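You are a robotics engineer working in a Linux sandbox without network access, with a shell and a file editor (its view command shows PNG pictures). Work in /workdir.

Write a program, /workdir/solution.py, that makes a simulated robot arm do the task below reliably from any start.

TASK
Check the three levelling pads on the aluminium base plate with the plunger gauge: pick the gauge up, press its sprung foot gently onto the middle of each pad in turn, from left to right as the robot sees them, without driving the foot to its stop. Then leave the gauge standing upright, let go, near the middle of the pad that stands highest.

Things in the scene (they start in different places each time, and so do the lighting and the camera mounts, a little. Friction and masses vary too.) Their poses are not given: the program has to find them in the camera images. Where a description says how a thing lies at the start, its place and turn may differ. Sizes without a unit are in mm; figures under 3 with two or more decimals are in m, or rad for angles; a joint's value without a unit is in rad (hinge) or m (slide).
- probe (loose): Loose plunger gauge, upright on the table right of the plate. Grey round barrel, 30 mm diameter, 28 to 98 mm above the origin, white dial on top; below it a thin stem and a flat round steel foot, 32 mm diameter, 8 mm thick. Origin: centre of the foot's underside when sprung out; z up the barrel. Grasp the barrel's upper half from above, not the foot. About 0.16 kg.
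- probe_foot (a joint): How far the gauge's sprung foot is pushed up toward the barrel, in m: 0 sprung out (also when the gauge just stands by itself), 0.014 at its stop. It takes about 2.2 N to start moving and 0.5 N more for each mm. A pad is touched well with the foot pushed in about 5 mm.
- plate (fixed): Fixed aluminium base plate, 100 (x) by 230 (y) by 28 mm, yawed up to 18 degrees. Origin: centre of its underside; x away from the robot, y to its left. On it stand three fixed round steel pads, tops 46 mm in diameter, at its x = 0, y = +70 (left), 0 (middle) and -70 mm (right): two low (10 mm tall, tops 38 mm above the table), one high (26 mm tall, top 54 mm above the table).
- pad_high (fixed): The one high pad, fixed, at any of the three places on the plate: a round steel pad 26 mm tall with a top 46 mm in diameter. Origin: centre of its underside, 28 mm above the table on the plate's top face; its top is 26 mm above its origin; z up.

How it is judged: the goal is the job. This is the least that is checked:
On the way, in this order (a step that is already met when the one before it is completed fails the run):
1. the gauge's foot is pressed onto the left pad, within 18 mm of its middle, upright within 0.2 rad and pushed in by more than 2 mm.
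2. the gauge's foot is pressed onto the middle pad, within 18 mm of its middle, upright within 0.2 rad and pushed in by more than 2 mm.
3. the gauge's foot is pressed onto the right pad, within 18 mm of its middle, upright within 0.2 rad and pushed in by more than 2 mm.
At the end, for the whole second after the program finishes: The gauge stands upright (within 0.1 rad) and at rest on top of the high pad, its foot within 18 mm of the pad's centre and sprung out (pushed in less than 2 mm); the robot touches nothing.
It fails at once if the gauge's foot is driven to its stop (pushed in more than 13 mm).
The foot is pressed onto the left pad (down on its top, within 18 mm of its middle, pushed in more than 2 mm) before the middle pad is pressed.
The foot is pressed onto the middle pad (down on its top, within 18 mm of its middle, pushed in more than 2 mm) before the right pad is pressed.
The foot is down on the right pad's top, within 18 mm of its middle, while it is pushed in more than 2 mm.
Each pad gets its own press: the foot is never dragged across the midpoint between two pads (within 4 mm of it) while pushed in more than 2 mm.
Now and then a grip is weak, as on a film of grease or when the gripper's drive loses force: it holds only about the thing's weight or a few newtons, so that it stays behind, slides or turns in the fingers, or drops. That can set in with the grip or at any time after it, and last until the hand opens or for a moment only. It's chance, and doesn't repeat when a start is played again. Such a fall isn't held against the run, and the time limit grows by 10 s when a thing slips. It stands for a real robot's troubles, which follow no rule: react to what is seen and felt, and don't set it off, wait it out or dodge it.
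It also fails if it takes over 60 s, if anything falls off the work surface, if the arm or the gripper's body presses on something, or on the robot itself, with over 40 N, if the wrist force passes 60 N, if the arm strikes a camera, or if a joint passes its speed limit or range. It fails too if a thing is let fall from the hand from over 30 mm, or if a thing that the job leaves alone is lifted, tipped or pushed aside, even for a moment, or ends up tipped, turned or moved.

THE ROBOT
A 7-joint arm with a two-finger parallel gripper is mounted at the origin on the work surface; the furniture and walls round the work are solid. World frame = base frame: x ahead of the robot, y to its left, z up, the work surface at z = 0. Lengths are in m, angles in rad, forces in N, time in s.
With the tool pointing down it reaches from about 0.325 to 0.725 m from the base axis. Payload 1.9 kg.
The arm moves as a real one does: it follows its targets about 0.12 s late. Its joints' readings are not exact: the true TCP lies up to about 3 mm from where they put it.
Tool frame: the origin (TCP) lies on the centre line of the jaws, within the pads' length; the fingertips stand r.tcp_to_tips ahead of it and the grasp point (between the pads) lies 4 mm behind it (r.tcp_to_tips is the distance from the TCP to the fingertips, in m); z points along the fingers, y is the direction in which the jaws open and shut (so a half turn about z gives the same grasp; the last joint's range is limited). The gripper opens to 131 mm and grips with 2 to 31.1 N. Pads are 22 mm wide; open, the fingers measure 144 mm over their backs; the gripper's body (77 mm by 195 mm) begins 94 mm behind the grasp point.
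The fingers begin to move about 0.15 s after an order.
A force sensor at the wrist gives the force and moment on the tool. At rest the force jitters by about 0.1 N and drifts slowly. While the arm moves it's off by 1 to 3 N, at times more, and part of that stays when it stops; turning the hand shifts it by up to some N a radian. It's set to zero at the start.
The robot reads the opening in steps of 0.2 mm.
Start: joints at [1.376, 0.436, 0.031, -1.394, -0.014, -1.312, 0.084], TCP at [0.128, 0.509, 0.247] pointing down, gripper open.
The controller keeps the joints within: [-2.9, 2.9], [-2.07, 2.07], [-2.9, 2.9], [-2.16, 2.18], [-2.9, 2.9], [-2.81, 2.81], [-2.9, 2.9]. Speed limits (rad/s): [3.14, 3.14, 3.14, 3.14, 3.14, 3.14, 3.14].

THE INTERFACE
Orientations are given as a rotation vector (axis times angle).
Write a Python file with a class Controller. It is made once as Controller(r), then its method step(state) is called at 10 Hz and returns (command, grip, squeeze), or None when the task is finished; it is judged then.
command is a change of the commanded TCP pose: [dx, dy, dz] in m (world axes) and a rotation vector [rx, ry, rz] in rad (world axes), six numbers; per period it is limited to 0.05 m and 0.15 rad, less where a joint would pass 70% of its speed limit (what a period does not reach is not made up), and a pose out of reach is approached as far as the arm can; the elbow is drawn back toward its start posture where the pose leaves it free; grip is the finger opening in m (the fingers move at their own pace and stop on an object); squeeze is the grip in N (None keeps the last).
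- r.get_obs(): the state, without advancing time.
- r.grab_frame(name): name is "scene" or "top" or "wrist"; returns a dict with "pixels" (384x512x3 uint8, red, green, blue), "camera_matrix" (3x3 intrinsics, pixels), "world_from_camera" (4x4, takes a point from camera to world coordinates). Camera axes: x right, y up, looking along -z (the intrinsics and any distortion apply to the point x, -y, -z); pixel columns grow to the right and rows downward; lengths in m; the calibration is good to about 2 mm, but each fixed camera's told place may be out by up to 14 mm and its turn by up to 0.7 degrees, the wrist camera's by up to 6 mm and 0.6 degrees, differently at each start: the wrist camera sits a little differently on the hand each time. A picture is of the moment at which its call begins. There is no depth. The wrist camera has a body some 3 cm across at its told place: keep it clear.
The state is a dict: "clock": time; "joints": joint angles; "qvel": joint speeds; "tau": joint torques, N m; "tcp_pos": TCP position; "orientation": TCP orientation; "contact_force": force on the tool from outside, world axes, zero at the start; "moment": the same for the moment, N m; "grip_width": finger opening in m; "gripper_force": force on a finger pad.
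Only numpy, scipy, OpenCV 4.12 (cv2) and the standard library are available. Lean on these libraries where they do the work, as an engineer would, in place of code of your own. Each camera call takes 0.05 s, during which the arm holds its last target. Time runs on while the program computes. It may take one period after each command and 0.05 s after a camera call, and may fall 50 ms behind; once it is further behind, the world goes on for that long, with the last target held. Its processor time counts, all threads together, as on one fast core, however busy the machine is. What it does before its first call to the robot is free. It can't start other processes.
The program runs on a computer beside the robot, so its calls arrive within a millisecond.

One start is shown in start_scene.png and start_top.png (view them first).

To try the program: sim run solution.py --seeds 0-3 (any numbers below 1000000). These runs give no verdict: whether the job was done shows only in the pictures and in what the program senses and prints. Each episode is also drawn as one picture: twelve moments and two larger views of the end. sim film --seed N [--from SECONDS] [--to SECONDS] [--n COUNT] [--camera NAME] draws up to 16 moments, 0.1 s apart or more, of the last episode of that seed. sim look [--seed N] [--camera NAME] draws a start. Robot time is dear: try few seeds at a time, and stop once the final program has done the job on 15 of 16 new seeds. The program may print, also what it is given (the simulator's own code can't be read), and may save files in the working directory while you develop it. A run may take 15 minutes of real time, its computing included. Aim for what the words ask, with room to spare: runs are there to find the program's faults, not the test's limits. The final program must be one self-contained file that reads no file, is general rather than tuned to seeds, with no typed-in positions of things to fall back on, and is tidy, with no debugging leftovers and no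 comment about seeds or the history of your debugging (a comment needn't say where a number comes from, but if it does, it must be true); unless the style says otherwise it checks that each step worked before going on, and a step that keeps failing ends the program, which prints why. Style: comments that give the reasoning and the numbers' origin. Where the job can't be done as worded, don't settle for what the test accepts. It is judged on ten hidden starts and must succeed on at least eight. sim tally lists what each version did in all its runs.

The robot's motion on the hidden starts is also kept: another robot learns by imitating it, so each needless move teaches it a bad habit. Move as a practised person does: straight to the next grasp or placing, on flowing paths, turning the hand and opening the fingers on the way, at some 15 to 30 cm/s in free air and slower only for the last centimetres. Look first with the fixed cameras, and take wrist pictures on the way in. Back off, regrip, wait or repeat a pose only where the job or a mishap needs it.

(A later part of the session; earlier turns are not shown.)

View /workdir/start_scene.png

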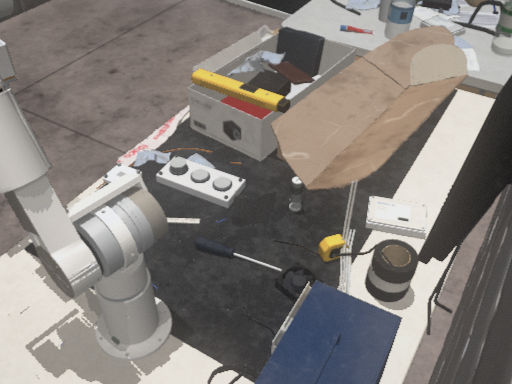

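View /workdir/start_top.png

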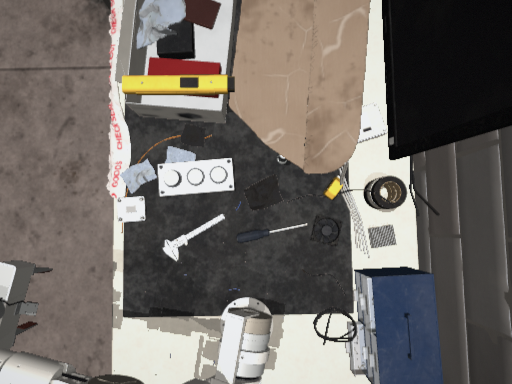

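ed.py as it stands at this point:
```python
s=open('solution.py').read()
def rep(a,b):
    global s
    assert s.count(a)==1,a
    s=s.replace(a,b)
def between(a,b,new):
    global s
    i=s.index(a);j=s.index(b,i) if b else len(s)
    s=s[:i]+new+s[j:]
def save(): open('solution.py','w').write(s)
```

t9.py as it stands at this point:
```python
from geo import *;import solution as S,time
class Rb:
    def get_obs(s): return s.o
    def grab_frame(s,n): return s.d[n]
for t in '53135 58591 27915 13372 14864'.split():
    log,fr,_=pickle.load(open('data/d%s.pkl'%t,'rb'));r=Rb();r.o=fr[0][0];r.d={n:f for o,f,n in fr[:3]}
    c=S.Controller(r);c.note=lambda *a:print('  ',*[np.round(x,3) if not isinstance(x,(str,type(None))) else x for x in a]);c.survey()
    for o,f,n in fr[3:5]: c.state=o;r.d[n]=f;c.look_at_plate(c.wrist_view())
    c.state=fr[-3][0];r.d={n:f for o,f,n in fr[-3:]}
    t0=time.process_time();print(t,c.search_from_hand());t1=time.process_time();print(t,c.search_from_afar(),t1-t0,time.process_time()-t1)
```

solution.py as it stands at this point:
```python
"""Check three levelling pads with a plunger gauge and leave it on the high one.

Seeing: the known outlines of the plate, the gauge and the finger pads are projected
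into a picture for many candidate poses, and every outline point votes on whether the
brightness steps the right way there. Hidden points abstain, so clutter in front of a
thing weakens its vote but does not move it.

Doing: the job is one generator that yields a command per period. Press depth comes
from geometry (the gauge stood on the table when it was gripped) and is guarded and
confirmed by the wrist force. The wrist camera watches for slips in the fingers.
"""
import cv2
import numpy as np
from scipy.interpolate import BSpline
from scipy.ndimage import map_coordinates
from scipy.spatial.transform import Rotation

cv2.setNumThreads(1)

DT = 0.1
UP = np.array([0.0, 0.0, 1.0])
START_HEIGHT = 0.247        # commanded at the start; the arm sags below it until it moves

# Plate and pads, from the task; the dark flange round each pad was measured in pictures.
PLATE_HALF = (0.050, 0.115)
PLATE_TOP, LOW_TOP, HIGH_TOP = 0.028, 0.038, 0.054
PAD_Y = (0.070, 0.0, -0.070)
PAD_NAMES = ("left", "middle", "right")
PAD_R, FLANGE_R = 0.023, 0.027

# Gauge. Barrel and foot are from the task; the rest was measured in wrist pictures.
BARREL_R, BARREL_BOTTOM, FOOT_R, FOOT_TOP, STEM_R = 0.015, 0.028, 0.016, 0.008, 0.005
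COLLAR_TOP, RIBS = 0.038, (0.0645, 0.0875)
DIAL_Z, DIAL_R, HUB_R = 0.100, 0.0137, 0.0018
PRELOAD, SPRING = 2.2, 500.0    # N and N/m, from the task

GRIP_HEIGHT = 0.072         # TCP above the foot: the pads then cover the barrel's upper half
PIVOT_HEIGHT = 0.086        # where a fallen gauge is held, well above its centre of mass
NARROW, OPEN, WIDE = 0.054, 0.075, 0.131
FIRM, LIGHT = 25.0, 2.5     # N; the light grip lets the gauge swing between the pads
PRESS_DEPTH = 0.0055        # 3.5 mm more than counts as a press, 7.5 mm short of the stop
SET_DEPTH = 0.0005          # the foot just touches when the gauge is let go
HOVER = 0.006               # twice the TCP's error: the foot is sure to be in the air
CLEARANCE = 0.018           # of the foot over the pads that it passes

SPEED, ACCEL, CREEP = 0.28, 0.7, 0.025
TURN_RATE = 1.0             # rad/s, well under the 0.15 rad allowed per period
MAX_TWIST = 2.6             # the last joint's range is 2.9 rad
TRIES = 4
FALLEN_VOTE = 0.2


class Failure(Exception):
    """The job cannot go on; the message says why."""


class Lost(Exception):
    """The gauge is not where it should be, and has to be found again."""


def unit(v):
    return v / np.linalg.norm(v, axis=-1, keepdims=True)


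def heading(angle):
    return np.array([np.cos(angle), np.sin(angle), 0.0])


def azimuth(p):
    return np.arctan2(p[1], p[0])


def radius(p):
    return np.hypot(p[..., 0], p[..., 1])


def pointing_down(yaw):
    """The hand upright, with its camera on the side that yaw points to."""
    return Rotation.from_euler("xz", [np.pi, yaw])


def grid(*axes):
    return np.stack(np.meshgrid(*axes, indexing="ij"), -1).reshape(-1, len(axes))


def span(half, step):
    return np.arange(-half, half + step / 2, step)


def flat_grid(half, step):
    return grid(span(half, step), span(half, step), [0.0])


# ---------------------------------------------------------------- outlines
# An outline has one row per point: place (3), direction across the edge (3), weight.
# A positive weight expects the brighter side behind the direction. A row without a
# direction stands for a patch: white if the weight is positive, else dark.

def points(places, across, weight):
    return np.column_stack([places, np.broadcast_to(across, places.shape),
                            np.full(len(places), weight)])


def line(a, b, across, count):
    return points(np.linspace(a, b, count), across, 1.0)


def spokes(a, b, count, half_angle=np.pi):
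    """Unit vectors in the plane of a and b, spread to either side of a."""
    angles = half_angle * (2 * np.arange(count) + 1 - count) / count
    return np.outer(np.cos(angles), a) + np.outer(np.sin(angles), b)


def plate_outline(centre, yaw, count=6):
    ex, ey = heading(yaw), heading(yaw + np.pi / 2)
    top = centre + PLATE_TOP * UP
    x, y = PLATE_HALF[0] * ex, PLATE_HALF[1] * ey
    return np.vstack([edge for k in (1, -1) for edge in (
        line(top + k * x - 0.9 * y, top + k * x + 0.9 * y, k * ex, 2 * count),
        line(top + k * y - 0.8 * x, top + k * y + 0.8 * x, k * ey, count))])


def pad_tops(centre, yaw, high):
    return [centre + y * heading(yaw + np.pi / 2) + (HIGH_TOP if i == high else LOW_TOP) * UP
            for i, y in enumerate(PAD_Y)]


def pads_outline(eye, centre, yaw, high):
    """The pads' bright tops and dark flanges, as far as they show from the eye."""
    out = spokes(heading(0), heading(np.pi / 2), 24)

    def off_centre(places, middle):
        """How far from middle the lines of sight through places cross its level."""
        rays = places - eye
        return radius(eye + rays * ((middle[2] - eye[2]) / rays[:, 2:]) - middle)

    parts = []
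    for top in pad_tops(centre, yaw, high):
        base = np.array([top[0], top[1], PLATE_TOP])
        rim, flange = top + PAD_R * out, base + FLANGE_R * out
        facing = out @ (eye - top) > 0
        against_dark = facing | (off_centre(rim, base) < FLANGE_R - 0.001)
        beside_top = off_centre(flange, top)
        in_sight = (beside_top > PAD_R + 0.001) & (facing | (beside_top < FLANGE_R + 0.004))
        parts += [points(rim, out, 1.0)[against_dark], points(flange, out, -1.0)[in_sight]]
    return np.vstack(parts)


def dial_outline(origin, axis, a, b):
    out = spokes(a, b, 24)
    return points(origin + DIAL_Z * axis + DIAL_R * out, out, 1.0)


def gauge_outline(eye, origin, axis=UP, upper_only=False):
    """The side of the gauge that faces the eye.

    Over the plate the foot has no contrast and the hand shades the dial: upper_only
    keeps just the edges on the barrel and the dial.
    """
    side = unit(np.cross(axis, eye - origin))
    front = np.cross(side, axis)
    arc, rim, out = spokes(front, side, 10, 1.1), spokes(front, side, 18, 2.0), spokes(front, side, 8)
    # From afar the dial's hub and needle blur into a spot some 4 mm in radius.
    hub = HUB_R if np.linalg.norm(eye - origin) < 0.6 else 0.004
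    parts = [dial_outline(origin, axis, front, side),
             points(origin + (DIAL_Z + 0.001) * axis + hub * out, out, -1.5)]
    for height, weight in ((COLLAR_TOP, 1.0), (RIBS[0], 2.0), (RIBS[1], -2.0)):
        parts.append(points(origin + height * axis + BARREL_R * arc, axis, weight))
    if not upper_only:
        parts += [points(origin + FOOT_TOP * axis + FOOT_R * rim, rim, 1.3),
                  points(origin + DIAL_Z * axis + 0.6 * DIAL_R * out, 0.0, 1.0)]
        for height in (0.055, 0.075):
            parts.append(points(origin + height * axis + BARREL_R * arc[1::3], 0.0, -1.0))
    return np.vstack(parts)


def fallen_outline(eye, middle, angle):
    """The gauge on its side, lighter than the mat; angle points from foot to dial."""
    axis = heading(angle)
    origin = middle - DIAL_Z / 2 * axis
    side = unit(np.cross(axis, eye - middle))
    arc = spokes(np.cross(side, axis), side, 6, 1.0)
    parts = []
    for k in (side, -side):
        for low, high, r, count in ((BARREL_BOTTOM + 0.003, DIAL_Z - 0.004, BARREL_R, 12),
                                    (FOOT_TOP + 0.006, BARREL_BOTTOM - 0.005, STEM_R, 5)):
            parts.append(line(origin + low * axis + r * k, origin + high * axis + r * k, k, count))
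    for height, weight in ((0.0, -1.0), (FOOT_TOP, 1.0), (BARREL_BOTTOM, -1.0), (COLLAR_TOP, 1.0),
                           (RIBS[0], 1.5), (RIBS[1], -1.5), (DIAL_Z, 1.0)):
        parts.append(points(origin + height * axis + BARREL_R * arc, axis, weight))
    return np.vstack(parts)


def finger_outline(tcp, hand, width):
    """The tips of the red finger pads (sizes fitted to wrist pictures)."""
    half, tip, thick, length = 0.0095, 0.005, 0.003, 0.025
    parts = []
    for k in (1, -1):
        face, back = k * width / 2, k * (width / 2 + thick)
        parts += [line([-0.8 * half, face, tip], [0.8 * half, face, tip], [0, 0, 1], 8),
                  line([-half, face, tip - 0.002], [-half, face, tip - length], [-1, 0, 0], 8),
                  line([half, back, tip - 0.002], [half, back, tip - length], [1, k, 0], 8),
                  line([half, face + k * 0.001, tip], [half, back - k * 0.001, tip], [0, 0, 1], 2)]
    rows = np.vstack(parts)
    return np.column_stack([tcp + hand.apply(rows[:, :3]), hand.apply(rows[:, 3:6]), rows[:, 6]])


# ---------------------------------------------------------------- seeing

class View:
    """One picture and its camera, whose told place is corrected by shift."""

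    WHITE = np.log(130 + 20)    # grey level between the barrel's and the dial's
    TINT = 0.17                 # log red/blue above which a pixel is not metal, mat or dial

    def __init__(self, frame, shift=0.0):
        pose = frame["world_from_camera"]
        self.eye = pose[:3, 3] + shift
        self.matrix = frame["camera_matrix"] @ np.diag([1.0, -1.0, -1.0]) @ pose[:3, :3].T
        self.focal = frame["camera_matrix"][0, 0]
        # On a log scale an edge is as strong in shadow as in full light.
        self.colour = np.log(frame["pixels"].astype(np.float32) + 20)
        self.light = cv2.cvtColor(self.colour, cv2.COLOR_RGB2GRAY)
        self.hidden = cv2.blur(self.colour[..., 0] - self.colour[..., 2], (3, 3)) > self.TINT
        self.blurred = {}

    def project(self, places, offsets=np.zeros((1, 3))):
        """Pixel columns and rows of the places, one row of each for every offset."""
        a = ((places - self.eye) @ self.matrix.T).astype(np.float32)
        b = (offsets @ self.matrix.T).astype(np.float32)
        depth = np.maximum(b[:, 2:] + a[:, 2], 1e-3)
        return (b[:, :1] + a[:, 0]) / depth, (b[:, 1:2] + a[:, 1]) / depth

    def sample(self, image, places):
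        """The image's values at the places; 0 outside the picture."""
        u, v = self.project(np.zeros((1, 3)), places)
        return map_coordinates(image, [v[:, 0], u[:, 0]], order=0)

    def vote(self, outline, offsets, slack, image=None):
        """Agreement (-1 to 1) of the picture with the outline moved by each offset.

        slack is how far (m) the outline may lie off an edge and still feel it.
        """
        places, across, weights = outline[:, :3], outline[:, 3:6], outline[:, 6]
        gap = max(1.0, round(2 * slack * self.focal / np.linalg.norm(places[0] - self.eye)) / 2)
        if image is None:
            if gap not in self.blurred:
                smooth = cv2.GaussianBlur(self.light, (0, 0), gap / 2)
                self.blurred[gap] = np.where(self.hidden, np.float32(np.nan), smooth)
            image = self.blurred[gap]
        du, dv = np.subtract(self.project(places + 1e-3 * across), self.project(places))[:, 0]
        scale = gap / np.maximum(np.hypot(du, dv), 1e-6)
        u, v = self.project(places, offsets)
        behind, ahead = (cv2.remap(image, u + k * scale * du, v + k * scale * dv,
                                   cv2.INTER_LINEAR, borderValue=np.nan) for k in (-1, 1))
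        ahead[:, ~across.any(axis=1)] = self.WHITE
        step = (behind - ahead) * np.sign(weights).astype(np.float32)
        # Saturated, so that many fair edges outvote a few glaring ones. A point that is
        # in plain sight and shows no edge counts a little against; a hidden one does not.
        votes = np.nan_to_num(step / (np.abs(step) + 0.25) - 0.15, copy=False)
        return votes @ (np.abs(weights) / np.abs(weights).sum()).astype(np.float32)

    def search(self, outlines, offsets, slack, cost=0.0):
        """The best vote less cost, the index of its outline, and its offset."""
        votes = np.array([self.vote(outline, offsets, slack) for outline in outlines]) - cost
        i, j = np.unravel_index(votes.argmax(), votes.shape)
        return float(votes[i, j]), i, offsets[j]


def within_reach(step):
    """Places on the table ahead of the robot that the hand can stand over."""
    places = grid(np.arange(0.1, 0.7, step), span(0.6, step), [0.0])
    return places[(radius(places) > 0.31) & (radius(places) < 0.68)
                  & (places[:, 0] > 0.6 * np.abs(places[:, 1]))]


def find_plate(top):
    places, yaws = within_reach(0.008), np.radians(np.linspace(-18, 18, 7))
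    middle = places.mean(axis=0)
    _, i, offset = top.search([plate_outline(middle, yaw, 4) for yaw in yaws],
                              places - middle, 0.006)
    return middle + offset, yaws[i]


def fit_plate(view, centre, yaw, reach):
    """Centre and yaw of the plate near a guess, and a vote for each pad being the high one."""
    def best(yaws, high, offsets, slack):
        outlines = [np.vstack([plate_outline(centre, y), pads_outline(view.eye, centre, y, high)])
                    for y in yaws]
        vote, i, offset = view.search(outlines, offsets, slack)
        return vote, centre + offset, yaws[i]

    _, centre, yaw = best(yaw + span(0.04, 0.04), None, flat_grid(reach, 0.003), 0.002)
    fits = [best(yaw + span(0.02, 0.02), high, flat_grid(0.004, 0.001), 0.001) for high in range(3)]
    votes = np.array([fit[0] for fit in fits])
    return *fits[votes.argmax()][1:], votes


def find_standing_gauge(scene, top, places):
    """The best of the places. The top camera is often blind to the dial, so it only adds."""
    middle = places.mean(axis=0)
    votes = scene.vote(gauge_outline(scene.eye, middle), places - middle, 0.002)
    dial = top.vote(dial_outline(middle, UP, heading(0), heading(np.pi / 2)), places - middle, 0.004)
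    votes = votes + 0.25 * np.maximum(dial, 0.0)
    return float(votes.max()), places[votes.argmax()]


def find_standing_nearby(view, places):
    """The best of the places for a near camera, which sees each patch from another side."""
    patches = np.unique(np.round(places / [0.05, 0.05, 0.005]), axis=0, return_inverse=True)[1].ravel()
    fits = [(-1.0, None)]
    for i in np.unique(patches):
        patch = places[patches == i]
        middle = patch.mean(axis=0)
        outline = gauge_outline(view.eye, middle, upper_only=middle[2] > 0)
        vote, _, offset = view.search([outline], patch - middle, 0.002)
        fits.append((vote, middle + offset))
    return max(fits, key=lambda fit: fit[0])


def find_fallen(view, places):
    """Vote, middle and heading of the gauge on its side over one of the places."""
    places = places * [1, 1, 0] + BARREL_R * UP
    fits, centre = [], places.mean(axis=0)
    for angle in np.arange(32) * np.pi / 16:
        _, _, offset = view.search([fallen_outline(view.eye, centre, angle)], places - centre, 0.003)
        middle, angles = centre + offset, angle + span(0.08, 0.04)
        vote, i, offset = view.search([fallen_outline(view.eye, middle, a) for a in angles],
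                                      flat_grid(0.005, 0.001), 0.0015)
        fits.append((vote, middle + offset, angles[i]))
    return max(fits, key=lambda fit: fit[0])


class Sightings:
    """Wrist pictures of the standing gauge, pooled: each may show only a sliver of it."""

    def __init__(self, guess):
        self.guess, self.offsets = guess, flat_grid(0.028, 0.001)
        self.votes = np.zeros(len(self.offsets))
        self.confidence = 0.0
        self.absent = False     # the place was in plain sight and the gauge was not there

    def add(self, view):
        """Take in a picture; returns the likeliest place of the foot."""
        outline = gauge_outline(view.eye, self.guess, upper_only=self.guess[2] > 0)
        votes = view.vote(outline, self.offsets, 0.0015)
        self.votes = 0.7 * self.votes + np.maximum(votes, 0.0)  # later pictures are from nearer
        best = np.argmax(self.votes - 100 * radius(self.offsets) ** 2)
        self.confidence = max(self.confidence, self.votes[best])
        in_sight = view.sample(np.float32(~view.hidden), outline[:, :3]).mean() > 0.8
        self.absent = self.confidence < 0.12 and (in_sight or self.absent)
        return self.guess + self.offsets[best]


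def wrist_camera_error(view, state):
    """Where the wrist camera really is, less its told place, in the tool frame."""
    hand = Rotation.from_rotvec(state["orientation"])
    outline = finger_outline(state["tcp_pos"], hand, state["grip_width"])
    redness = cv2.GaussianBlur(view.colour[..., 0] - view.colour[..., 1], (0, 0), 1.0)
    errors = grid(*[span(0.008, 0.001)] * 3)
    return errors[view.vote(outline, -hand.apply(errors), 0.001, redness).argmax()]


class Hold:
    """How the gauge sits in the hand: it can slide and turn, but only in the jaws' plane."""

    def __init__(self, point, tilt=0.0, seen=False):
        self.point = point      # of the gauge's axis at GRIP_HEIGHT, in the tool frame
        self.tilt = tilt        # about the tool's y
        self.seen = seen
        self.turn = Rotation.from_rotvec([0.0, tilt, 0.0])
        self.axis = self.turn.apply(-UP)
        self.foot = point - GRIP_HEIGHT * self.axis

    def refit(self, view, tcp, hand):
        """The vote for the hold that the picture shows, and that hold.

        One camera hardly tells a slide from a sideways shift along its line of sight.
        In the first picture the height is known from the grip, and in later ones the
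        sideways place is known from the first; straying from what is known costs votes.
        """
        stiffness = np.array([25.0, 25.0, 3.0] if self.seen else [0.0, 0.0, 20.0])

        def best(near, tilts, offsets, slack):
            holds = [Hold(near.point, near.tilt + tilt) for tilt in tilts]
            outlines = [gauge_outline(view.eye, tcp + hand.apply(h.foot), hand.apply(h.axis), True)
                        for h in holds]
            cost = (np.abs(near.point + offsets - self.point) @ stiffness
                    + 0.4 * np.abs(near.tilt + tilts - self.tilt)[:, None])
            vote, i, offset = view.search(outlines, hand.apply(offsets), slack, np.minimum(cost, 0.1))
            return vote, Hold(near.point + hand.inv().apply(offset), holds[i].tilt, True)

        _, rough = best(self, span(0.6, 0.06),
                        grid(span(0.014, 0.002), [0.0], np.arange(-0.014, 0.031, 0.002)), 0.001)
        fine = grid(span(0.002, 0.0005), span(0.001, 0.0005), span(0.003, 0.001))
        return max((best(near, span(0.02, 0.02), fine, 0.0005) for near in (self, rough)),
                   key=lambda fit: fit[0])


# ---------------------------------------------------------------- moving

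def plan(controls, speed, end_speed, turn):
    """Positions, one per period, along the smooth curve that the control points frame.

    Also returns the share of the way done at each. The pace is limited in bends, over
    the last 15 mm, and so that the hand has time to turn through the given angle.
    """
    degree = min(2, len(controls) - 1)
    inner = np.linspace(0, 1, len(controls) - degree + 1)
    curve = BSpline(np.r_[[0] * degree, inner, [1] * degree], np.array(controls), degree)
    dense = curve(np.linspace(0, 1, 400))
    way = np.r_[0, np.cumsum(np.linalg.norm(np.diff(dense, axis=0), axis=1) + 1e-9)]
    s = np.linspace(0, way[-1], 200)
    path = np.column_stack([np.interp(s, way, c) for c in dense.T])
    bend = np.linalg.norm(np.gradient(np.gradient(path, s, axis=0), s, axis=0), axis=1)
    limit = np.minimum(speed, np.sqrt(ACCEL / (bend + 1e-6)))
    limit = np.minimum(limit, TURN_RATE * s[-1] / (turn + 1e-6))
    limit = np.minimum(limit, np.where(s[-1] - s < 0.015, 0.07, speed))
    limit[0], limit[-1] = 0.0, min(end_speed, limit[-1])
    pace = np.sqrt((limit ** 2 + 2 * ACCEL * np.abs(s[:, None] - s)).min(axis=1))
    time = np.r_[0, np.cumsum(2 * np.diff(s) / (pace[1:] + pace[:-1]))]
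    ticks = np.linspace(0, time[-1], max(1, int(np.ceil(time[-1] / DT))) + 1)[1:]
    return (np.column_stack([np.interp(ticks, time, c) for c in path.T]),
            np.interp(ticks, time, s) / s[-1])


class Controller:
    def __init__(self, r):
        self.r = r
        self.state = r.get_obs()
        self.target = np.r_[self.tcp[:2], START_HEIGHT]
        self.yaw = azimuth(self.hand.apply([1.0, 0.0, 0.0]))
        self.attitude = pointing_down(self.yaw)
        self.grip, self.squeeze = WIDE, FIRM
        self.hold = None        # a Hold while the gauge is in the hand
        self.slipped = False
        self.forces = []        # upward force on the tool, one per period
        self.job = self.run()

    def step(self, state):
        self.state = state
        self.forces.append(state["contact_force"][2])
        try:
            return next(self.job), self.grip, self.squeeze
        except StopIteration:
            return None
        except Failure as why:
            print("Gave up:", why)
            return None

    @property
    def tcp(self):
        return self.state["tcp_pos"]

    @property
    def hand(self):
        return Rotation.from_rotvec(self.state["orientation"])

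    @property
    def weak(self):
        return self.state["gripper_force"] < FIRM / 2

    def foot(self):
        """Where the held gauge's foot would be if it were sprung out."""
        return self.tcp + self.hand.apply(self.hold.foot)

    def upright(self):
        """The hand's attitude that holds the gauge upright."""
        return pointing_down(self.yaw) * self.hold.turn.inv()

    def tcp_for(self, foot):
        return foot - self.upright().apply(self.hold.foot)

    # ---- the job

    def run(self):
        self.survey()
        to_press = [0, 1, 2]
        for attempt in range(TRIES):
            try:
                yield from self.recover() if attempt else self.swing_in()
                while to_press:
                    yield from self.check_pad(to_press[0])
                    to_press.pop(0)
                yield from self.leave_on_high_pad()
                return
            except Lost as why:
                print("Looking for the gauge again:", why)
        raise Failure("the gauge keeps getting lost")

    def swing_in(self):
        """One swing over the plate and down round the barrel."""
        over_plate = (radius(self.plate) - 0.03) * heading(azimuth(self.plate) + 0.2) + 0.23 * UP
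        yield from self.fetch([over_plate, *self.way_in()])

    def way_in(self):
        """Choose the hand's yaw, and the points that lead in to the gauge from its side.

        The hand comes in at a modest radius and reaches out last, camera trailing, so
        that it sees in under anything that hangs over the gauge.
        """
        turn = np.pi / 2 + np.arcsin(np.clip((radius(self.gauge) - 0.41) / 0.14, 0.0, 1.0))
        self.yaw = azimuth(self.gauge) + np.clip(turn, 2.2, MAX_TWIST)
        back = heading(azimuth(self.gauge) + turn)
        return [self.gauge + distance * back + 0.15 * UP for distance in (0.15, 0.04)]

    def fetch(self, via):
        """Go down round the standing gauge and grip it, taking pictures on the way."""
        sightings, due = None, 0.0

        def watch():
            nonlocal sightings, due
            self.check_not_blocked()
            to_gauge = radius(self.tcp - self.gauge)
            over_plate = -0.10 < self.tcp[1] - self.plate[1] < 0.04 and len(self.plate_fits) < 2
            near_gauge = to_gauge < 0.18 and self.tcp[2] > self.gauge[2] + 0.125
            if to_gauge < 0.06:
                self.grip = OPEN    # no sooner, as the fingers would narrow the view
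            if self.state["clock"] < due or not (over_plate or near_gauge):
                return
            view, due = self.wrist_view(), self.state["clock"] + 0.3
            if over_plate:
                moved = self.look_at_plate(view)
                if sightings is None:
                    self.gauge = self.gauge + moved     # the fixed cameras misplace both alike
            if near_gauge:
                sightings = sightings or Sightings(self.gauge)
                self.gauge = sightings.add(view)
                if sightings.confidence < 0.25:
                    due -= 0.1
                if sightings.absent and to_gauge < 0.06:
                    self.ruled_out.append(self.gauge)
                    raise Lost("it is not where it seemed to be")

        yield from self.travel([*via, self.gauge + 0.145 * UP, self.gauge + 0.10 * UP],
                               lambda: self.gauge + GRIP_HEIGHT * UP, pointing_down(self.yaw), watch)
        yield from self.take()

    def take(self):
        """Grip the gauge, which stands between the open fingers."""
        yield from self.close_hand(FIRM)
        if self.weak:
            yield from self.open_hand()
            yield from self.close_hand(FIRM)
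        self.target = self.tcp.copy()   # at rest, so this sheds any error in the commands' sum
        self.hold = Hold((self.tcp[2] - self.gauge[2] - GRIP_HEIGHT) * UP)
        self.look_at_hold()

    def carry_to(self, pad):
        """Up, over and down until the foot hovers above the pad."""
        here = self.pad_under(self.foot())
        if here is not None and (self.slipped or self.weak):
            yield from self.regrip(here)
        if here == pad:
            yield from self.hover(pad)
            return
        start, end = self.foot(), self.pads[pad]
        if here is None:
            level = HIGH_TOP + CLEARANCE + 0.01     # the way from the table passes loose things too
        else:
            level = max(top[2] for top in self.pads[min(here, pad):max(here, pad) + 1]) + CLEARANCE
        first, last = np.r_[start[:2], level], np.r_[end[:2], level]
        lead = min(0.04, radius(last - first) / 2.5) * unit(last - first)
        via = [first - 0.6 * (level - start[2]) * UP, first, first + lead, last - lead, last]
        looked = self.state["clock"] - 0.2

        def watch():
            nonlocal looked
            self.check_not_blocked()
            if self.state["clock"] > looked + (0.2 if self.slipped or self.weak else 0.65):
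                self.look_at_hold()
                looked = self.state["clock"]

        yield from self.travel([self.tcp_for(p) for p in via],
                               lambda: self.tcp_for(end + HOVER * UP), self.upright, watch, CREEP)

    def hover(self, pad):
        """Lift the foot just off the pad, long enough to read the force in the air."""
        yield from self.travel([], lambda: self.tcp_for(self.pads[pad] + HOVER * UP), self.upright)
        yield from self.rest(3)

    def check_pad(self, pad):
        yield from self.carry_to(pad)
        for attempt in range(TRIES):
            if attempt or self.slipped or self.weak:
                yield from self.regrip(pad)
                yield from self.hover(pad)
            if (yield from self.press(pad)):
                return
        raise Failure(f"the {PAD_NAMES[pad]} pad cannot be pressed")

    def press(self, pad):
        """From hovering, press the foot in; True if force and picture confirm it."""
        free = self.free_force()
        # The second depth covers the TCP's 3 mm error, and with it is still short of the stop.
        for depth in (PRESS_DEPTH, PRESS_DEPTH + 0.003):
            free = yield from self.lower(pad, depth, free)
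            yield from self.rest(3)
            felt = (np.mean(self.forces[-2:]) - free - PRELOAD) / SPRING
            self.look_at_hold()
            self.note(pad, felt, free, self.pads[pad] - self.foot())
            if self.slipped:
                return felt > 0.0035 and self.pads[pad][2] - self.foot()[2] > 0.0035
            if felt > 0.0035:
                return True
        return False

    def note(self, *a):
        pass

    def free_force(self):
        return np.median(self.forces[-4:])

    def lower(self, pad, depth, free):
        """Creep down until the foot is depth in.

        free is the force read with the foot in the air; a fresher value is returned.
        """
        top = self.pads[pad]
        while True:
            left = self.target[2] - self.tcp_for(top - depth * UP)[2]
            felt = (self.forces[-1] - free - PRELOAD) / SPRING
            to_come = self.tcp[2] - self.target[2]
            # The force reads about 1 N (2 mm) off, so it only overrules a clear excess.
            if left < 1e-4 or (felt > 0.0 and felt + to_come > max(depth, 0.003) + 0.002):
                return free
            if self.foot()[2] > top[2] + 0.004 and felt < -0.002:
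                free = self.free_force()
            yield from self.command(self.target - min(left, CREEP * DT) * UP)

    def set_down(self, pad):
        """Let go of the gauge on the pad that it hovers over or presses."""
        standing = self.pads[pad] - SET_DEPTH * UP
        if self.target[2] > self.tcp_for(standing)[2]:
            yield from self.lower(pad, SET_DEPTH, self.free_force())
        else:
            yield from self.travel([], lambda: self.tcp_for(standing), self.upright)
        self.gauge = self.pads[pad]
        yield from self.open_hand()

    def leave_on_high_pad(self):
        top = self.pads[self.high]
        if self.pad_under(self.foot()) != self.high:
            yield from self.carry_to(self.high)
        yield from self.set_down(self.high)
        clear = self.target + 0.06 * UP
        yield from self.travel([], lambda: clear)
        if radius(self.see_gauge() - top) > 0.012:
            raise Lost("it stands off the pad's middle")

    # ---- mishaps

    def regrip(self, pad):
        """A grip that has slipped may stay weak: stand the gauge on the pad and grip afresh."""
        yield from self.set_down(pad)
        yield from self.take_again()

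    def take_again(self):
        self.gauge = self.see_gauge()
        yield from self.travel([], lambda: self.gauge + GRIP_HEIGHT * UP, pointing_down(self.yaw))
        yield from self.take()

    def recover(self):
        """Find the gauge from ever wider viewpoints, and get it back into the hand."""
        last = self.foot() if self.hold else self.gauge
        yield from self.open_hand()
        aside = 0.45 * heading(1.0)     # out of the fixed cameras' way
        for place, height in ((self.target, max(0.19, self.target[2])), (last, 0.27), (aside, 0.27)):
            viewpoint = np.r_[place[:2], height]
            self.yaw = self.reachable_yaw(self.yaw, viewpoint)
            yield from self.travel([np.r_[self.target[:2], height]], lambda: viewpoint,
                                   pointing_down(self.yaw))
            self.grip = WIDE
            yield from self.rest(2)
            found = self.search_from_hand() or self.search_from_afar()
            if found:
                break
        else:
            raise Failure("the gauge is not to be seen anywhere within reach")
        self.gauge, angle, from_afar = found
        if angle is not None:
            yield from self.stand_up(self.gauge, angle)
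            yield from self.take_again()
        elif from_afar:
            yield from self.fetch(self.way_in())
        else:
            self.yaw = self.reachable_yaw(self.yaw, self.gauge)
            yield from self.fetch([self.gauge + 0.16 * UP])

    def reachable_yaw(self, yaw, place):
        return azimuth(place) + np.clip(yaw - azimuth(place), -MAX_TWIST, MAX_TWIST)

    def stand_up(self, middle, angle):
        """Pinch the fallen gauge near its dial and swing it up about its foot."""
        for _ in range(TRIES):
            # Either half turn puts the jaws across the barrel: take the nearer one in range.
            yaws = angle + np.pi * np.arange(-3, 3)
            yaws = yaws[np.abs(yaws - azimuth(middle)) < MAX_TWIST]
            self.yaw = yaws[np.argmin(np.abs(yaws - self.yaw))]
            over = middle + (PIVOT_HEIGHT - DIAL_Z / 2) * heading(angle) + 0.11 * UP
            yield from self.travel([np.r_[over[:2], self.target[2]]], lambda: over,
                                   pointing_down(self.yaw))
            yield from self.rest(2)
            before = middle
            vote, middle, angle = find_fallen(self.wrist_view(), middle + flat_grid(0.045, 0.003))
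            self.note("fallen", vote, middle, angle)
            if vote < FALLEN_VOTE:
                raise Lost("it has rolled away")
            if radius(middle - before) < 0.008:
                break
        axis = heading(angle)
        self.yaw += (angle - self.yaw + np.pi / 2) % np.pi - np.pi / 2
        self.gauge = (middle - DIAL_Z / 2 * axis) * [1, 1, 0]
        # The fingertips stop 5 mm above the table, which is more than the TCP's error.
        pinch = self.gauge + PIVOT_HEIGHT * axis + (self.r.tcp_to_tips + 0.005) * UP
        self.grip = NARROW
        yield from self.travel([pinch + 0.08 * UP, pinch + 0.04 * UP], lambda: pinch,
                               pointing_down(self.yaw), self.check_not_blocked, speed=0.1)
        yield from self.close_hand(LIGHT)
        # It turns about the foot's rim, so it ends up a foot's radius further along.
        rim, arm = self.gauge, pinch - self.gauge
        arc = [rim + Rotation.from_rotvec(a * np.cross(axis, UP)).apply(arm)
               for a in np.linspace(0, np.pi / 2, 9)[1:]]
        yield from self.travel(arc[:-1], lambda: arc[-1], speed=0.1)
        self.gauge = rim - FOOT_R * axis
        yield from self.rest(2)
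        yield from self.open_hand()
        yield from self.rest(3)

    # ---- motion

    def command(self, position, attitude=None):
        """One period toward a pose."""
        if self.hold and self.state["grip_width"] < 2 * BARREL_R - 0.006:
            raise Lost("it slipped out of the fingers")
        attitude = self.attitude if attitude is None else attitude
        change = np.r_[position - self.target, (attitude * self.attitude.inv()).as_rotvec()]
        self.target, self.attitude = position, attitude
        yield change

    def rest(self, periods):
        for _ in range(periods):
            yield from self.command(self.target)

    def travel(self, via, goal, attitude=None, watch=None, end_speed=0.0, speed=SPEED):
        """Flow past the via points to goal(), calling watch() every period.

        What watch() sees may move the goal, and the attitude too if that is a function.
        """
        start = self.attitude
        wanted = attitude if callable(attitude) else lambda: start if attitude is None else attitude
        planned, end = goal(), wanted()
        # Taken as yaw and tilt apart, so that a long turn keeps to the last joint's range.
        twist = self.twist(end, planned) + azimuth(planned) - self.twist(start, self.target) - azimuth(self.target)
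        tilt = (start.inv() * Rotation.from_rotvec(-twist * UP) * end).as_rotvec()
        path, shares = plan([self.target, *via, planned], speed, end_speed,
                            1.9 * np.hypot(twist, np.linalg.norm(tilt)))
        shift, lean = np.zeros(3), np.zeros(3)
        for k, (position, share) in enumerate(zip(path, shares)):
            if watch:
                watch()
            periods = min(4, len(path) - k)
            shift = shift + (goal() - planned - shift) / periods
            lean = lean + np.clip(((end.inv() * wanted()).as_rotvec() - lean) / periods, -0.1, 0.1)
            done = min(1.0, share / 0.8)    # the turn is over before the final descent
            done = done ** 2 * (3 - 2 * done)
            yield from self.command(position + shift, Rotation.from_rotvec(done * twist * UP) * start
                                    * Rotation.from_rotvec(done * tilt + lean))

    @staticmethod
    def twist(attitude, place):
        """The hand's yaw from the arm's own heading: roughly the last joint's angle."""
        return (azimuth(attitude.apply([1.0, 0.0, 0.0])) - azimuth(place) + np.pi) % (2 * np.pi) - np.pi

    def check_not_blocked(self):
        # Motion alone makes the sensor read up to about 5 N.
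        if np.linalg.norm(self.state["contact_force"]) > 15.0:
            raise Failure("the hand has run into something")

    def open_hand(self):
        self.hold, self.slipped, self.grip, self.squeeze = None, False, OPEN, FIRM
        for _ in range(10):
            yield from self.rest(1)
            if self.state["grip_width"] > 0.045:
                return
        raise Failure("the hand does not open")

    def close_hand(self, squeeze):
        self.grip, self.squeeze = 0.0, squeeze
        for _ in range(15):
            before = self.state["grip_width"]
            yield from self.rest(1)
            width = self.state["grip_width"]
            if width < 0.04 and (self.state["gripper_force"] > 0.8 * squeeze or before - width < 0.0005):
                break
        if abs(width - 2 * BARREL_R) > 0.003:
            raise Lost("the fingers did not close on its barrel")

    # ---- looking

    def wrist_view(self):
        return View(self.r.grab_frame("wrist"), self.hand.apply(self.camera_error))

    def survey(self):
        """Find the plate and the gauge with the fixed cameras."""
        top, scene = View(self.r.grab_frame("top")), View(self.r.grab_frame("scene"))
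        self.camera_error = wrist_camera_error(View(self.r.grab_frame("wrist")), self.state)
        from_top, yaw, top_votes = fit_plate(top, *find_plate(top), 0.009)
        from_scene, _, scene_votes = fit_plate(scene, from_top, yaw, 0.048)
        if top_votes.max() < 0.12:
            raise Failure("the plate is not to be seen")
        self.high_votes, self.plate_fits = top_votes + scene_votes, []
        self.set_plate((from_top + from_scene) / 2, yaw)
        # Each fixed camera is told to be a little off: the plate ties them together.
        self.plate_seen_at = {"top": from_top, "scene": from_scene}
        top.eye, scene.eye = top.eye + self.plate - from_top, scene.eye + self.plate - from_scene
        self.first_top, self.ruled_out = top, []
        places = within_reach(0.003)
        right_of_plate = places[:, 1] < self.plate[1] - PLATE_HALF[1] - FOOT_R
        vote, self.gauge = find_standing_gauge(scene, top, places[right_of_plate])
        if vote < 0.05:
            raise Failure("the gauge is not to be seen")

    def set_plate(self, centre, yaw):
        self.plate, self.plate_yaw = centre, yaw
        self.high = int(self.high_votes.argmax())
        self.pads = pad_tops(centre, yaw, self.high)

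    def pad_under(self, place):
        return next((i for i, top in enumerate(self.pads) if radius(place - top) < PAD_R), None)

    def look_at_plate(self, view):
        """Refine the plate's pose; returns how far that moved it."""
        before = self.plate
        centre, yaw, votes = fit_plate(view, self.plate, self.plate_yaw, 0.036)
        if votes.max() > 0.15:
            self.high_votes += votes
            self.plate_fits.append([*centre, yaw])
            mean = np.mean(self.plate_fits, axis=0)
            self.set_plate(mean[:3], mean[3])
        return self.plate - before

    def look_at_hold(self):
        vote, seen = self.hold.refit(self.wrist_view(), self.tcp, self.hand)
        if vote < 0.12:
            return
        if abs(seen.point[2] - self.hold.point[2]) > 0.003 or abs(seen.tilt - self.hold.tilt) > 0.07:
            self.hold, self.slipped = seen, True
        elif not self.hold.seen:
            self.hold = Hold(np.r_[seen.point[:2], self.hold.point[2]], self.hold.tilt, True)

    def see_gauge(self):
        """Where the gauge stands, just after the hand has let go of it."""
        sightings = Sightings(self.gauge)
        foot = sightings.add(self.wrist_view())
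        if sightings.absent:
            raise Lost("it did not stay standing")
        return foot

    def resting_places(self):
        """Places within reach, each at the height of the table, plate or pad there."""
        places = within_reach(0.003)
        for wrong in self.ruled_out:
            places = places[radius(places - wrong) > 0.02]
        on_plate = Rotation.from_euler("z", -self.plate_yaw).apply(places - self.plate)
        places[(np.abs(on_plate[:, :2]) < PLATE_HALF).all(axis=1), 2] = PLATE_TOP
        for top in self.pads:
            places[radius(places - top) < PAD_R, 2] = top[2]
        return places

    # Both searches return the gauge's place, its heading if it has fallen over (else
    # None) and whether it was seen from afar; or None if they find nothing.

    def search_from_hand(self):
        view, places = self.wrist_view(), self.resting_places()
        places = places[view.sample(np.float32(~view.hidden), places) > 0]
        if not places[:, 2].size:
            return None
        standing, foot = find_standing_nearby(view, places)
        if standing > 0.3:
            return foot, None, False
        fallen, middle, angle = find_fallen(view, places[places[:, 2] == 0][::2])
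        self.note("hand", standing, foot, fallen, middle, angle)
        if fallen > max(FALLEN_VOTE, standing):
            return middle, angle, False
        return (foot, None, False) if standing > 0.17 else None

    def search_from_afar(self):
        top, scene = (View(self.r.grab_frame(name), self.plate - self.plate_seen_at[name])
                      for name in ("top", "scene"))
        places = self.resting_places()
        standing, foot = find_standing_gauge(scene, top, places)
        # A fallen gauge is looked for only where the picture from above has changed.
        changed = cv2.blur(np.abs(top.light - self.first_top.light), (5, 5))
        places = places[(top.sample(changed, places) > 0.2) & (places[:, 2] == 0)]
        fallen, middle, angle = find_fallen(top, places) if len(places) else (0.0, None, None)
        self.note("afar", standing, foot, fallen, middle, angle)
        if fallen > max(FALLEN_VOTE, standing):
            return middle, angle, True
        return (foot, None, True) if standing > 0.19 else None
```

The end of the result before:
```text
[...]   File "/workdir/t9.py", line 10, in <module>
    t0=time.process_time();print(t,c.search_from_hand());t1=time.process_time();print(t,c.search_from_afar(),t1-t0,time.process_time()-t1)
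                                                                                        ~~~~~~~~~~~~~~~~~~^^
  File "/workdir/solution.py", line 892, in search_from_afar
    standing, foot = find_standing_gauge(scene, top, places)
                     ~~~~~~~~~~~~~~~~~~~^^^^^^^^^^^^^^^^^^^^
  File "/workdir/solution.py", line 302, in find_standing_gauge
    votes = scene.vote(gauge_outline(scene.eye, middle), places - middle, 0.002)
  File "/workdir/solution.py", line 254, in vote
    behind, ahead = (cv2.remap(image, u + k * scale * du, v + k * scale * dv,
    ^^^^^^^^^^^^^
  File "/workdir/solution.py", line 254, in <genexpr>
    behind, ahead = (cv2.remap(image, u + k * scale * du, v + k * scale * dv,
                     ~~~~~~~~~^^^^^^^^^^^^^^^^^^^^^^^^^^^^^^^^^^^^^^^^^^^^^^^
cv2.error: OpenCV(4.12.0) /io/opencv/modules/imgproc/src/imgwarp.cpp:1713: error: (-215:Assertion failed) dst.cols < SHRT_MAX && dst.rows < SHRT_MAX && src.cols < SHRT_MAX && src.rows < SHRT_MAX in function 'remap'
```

```bash
cd /workdir; python3 - <<'E'
from ed import *
rep('''        places, across, weights = outline''','''        if len(offsets) > 30000:    # cv2.remap takes fewer than 2 ** 15 rows
            return np.concatenate([self.vote(outline, half, slack, image)
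                                   for half in np.array_split(offsets, 2)])
        places, across, weights = outline''')
save()
E
wc -l solution.py; grep -n "^def \|^class " solution.py; python3 t9.py
```

```text
903 solution.py
53:class Failure(Exception):
57:class Lost(Exception):
61:def unit(v):
65:def heading(angle):
69:def azimuth(p):
73:def radius(p):
77:def pointing_down(yaw):
82:def grid(*axes):
86:def span(half, step):
90:def flat_grid(half, step):
99:def points(places, across, weight):
104:def line(a, b, across, count):
108:def spokes(a, b, count, half_angle=np.pi):
114:def plate_outline(centre, yaw, count=6):
123:def pad_tops(centre, yaw, high):
128:def pads_outline(eye, centre, yaw, high):
149:def dial_outline(origin, axis, a, b):
154:def gauge_outline(eye, origin, axis=UP, upper_only=False):
177:def fallen_outline(eye, middle, angle):
194:def finger_outline(tcp, hand, width):
210:class View:
273:def within_reach(step):
280:def find_plate(top):
288:def fit_plate(view, centre, yaw, reach):
302:def find_standing_gauge(scene, top, places):
311:def find_standing_nearby(view, places):
324:def find_fallen(view, places):
337:class Sightings:
358:def wrist_camera_error(view, state):
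367:class Hold:
405:def plan(controls, speed, end_speed, turn):
430:class Controller:
   hand 0.172 [0.532 0.228 0.054] 0.318 [0.411 0.147 0.015] 3.062
53135 (array([0.411, 0.147, 0.015]), np.float64(3.061592653589793), False)
   afar 0.21 [0.193 0.276 0.   ] 0.425 [0.411 0.148 0.015] 3.062
53135 (array([0.411, 0.148, 0.015]), np.float64(3.061592653589793), True) 1.2016687739999998 2.0528942669999997
58591 (array([0.454, 0.189, 0.038]), None, False)
   afar 0.302 [0.451 0.186 0.038] 0.149 [0.261 0.175 0.015] 1.767
58591 (array([0.451, 0.186, 0.038]), None, True) 0.24013370400000067 1.2107859139999997
   hand 0.18 [0.499 0.06  0.028] 0.054 [ 0.362 -0.17   0.015] 4.909
27915 (array([0.499, 0.06 , 0.028]), None, False)
   afar 0.234 [0.277 0.219 0.   ] 0.189 [0.221 0.281 0.015] 1.847
27915 (array([0.277, 0.219, 0.   ]), None, True) 1.2973777980000003 1.5465965090000005
13372 (array([ 0.442, -0.015,  0.054]), None, False)
   afar 0.257 [ 0.439 -0.015  0.054] 0.129 [ 0.501 -0.001  0.015] 4.24
13372 (array([ 0.439, -0.015,  0.054]), None, True) 0.2549080850000003 0.8074382020000002
14864 (array([ 0.424, -0.177,  0.   ]), None, False)
   afar 0.49 [ 0.421 -0.18   0.   ] 0.135 [ 0.453 -0.066  0.015] 4.792
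14864 (array([ 0.421, -0.18 ,  0.   ]), None, True) 0.19432185700000026 0.8827333700000004
```

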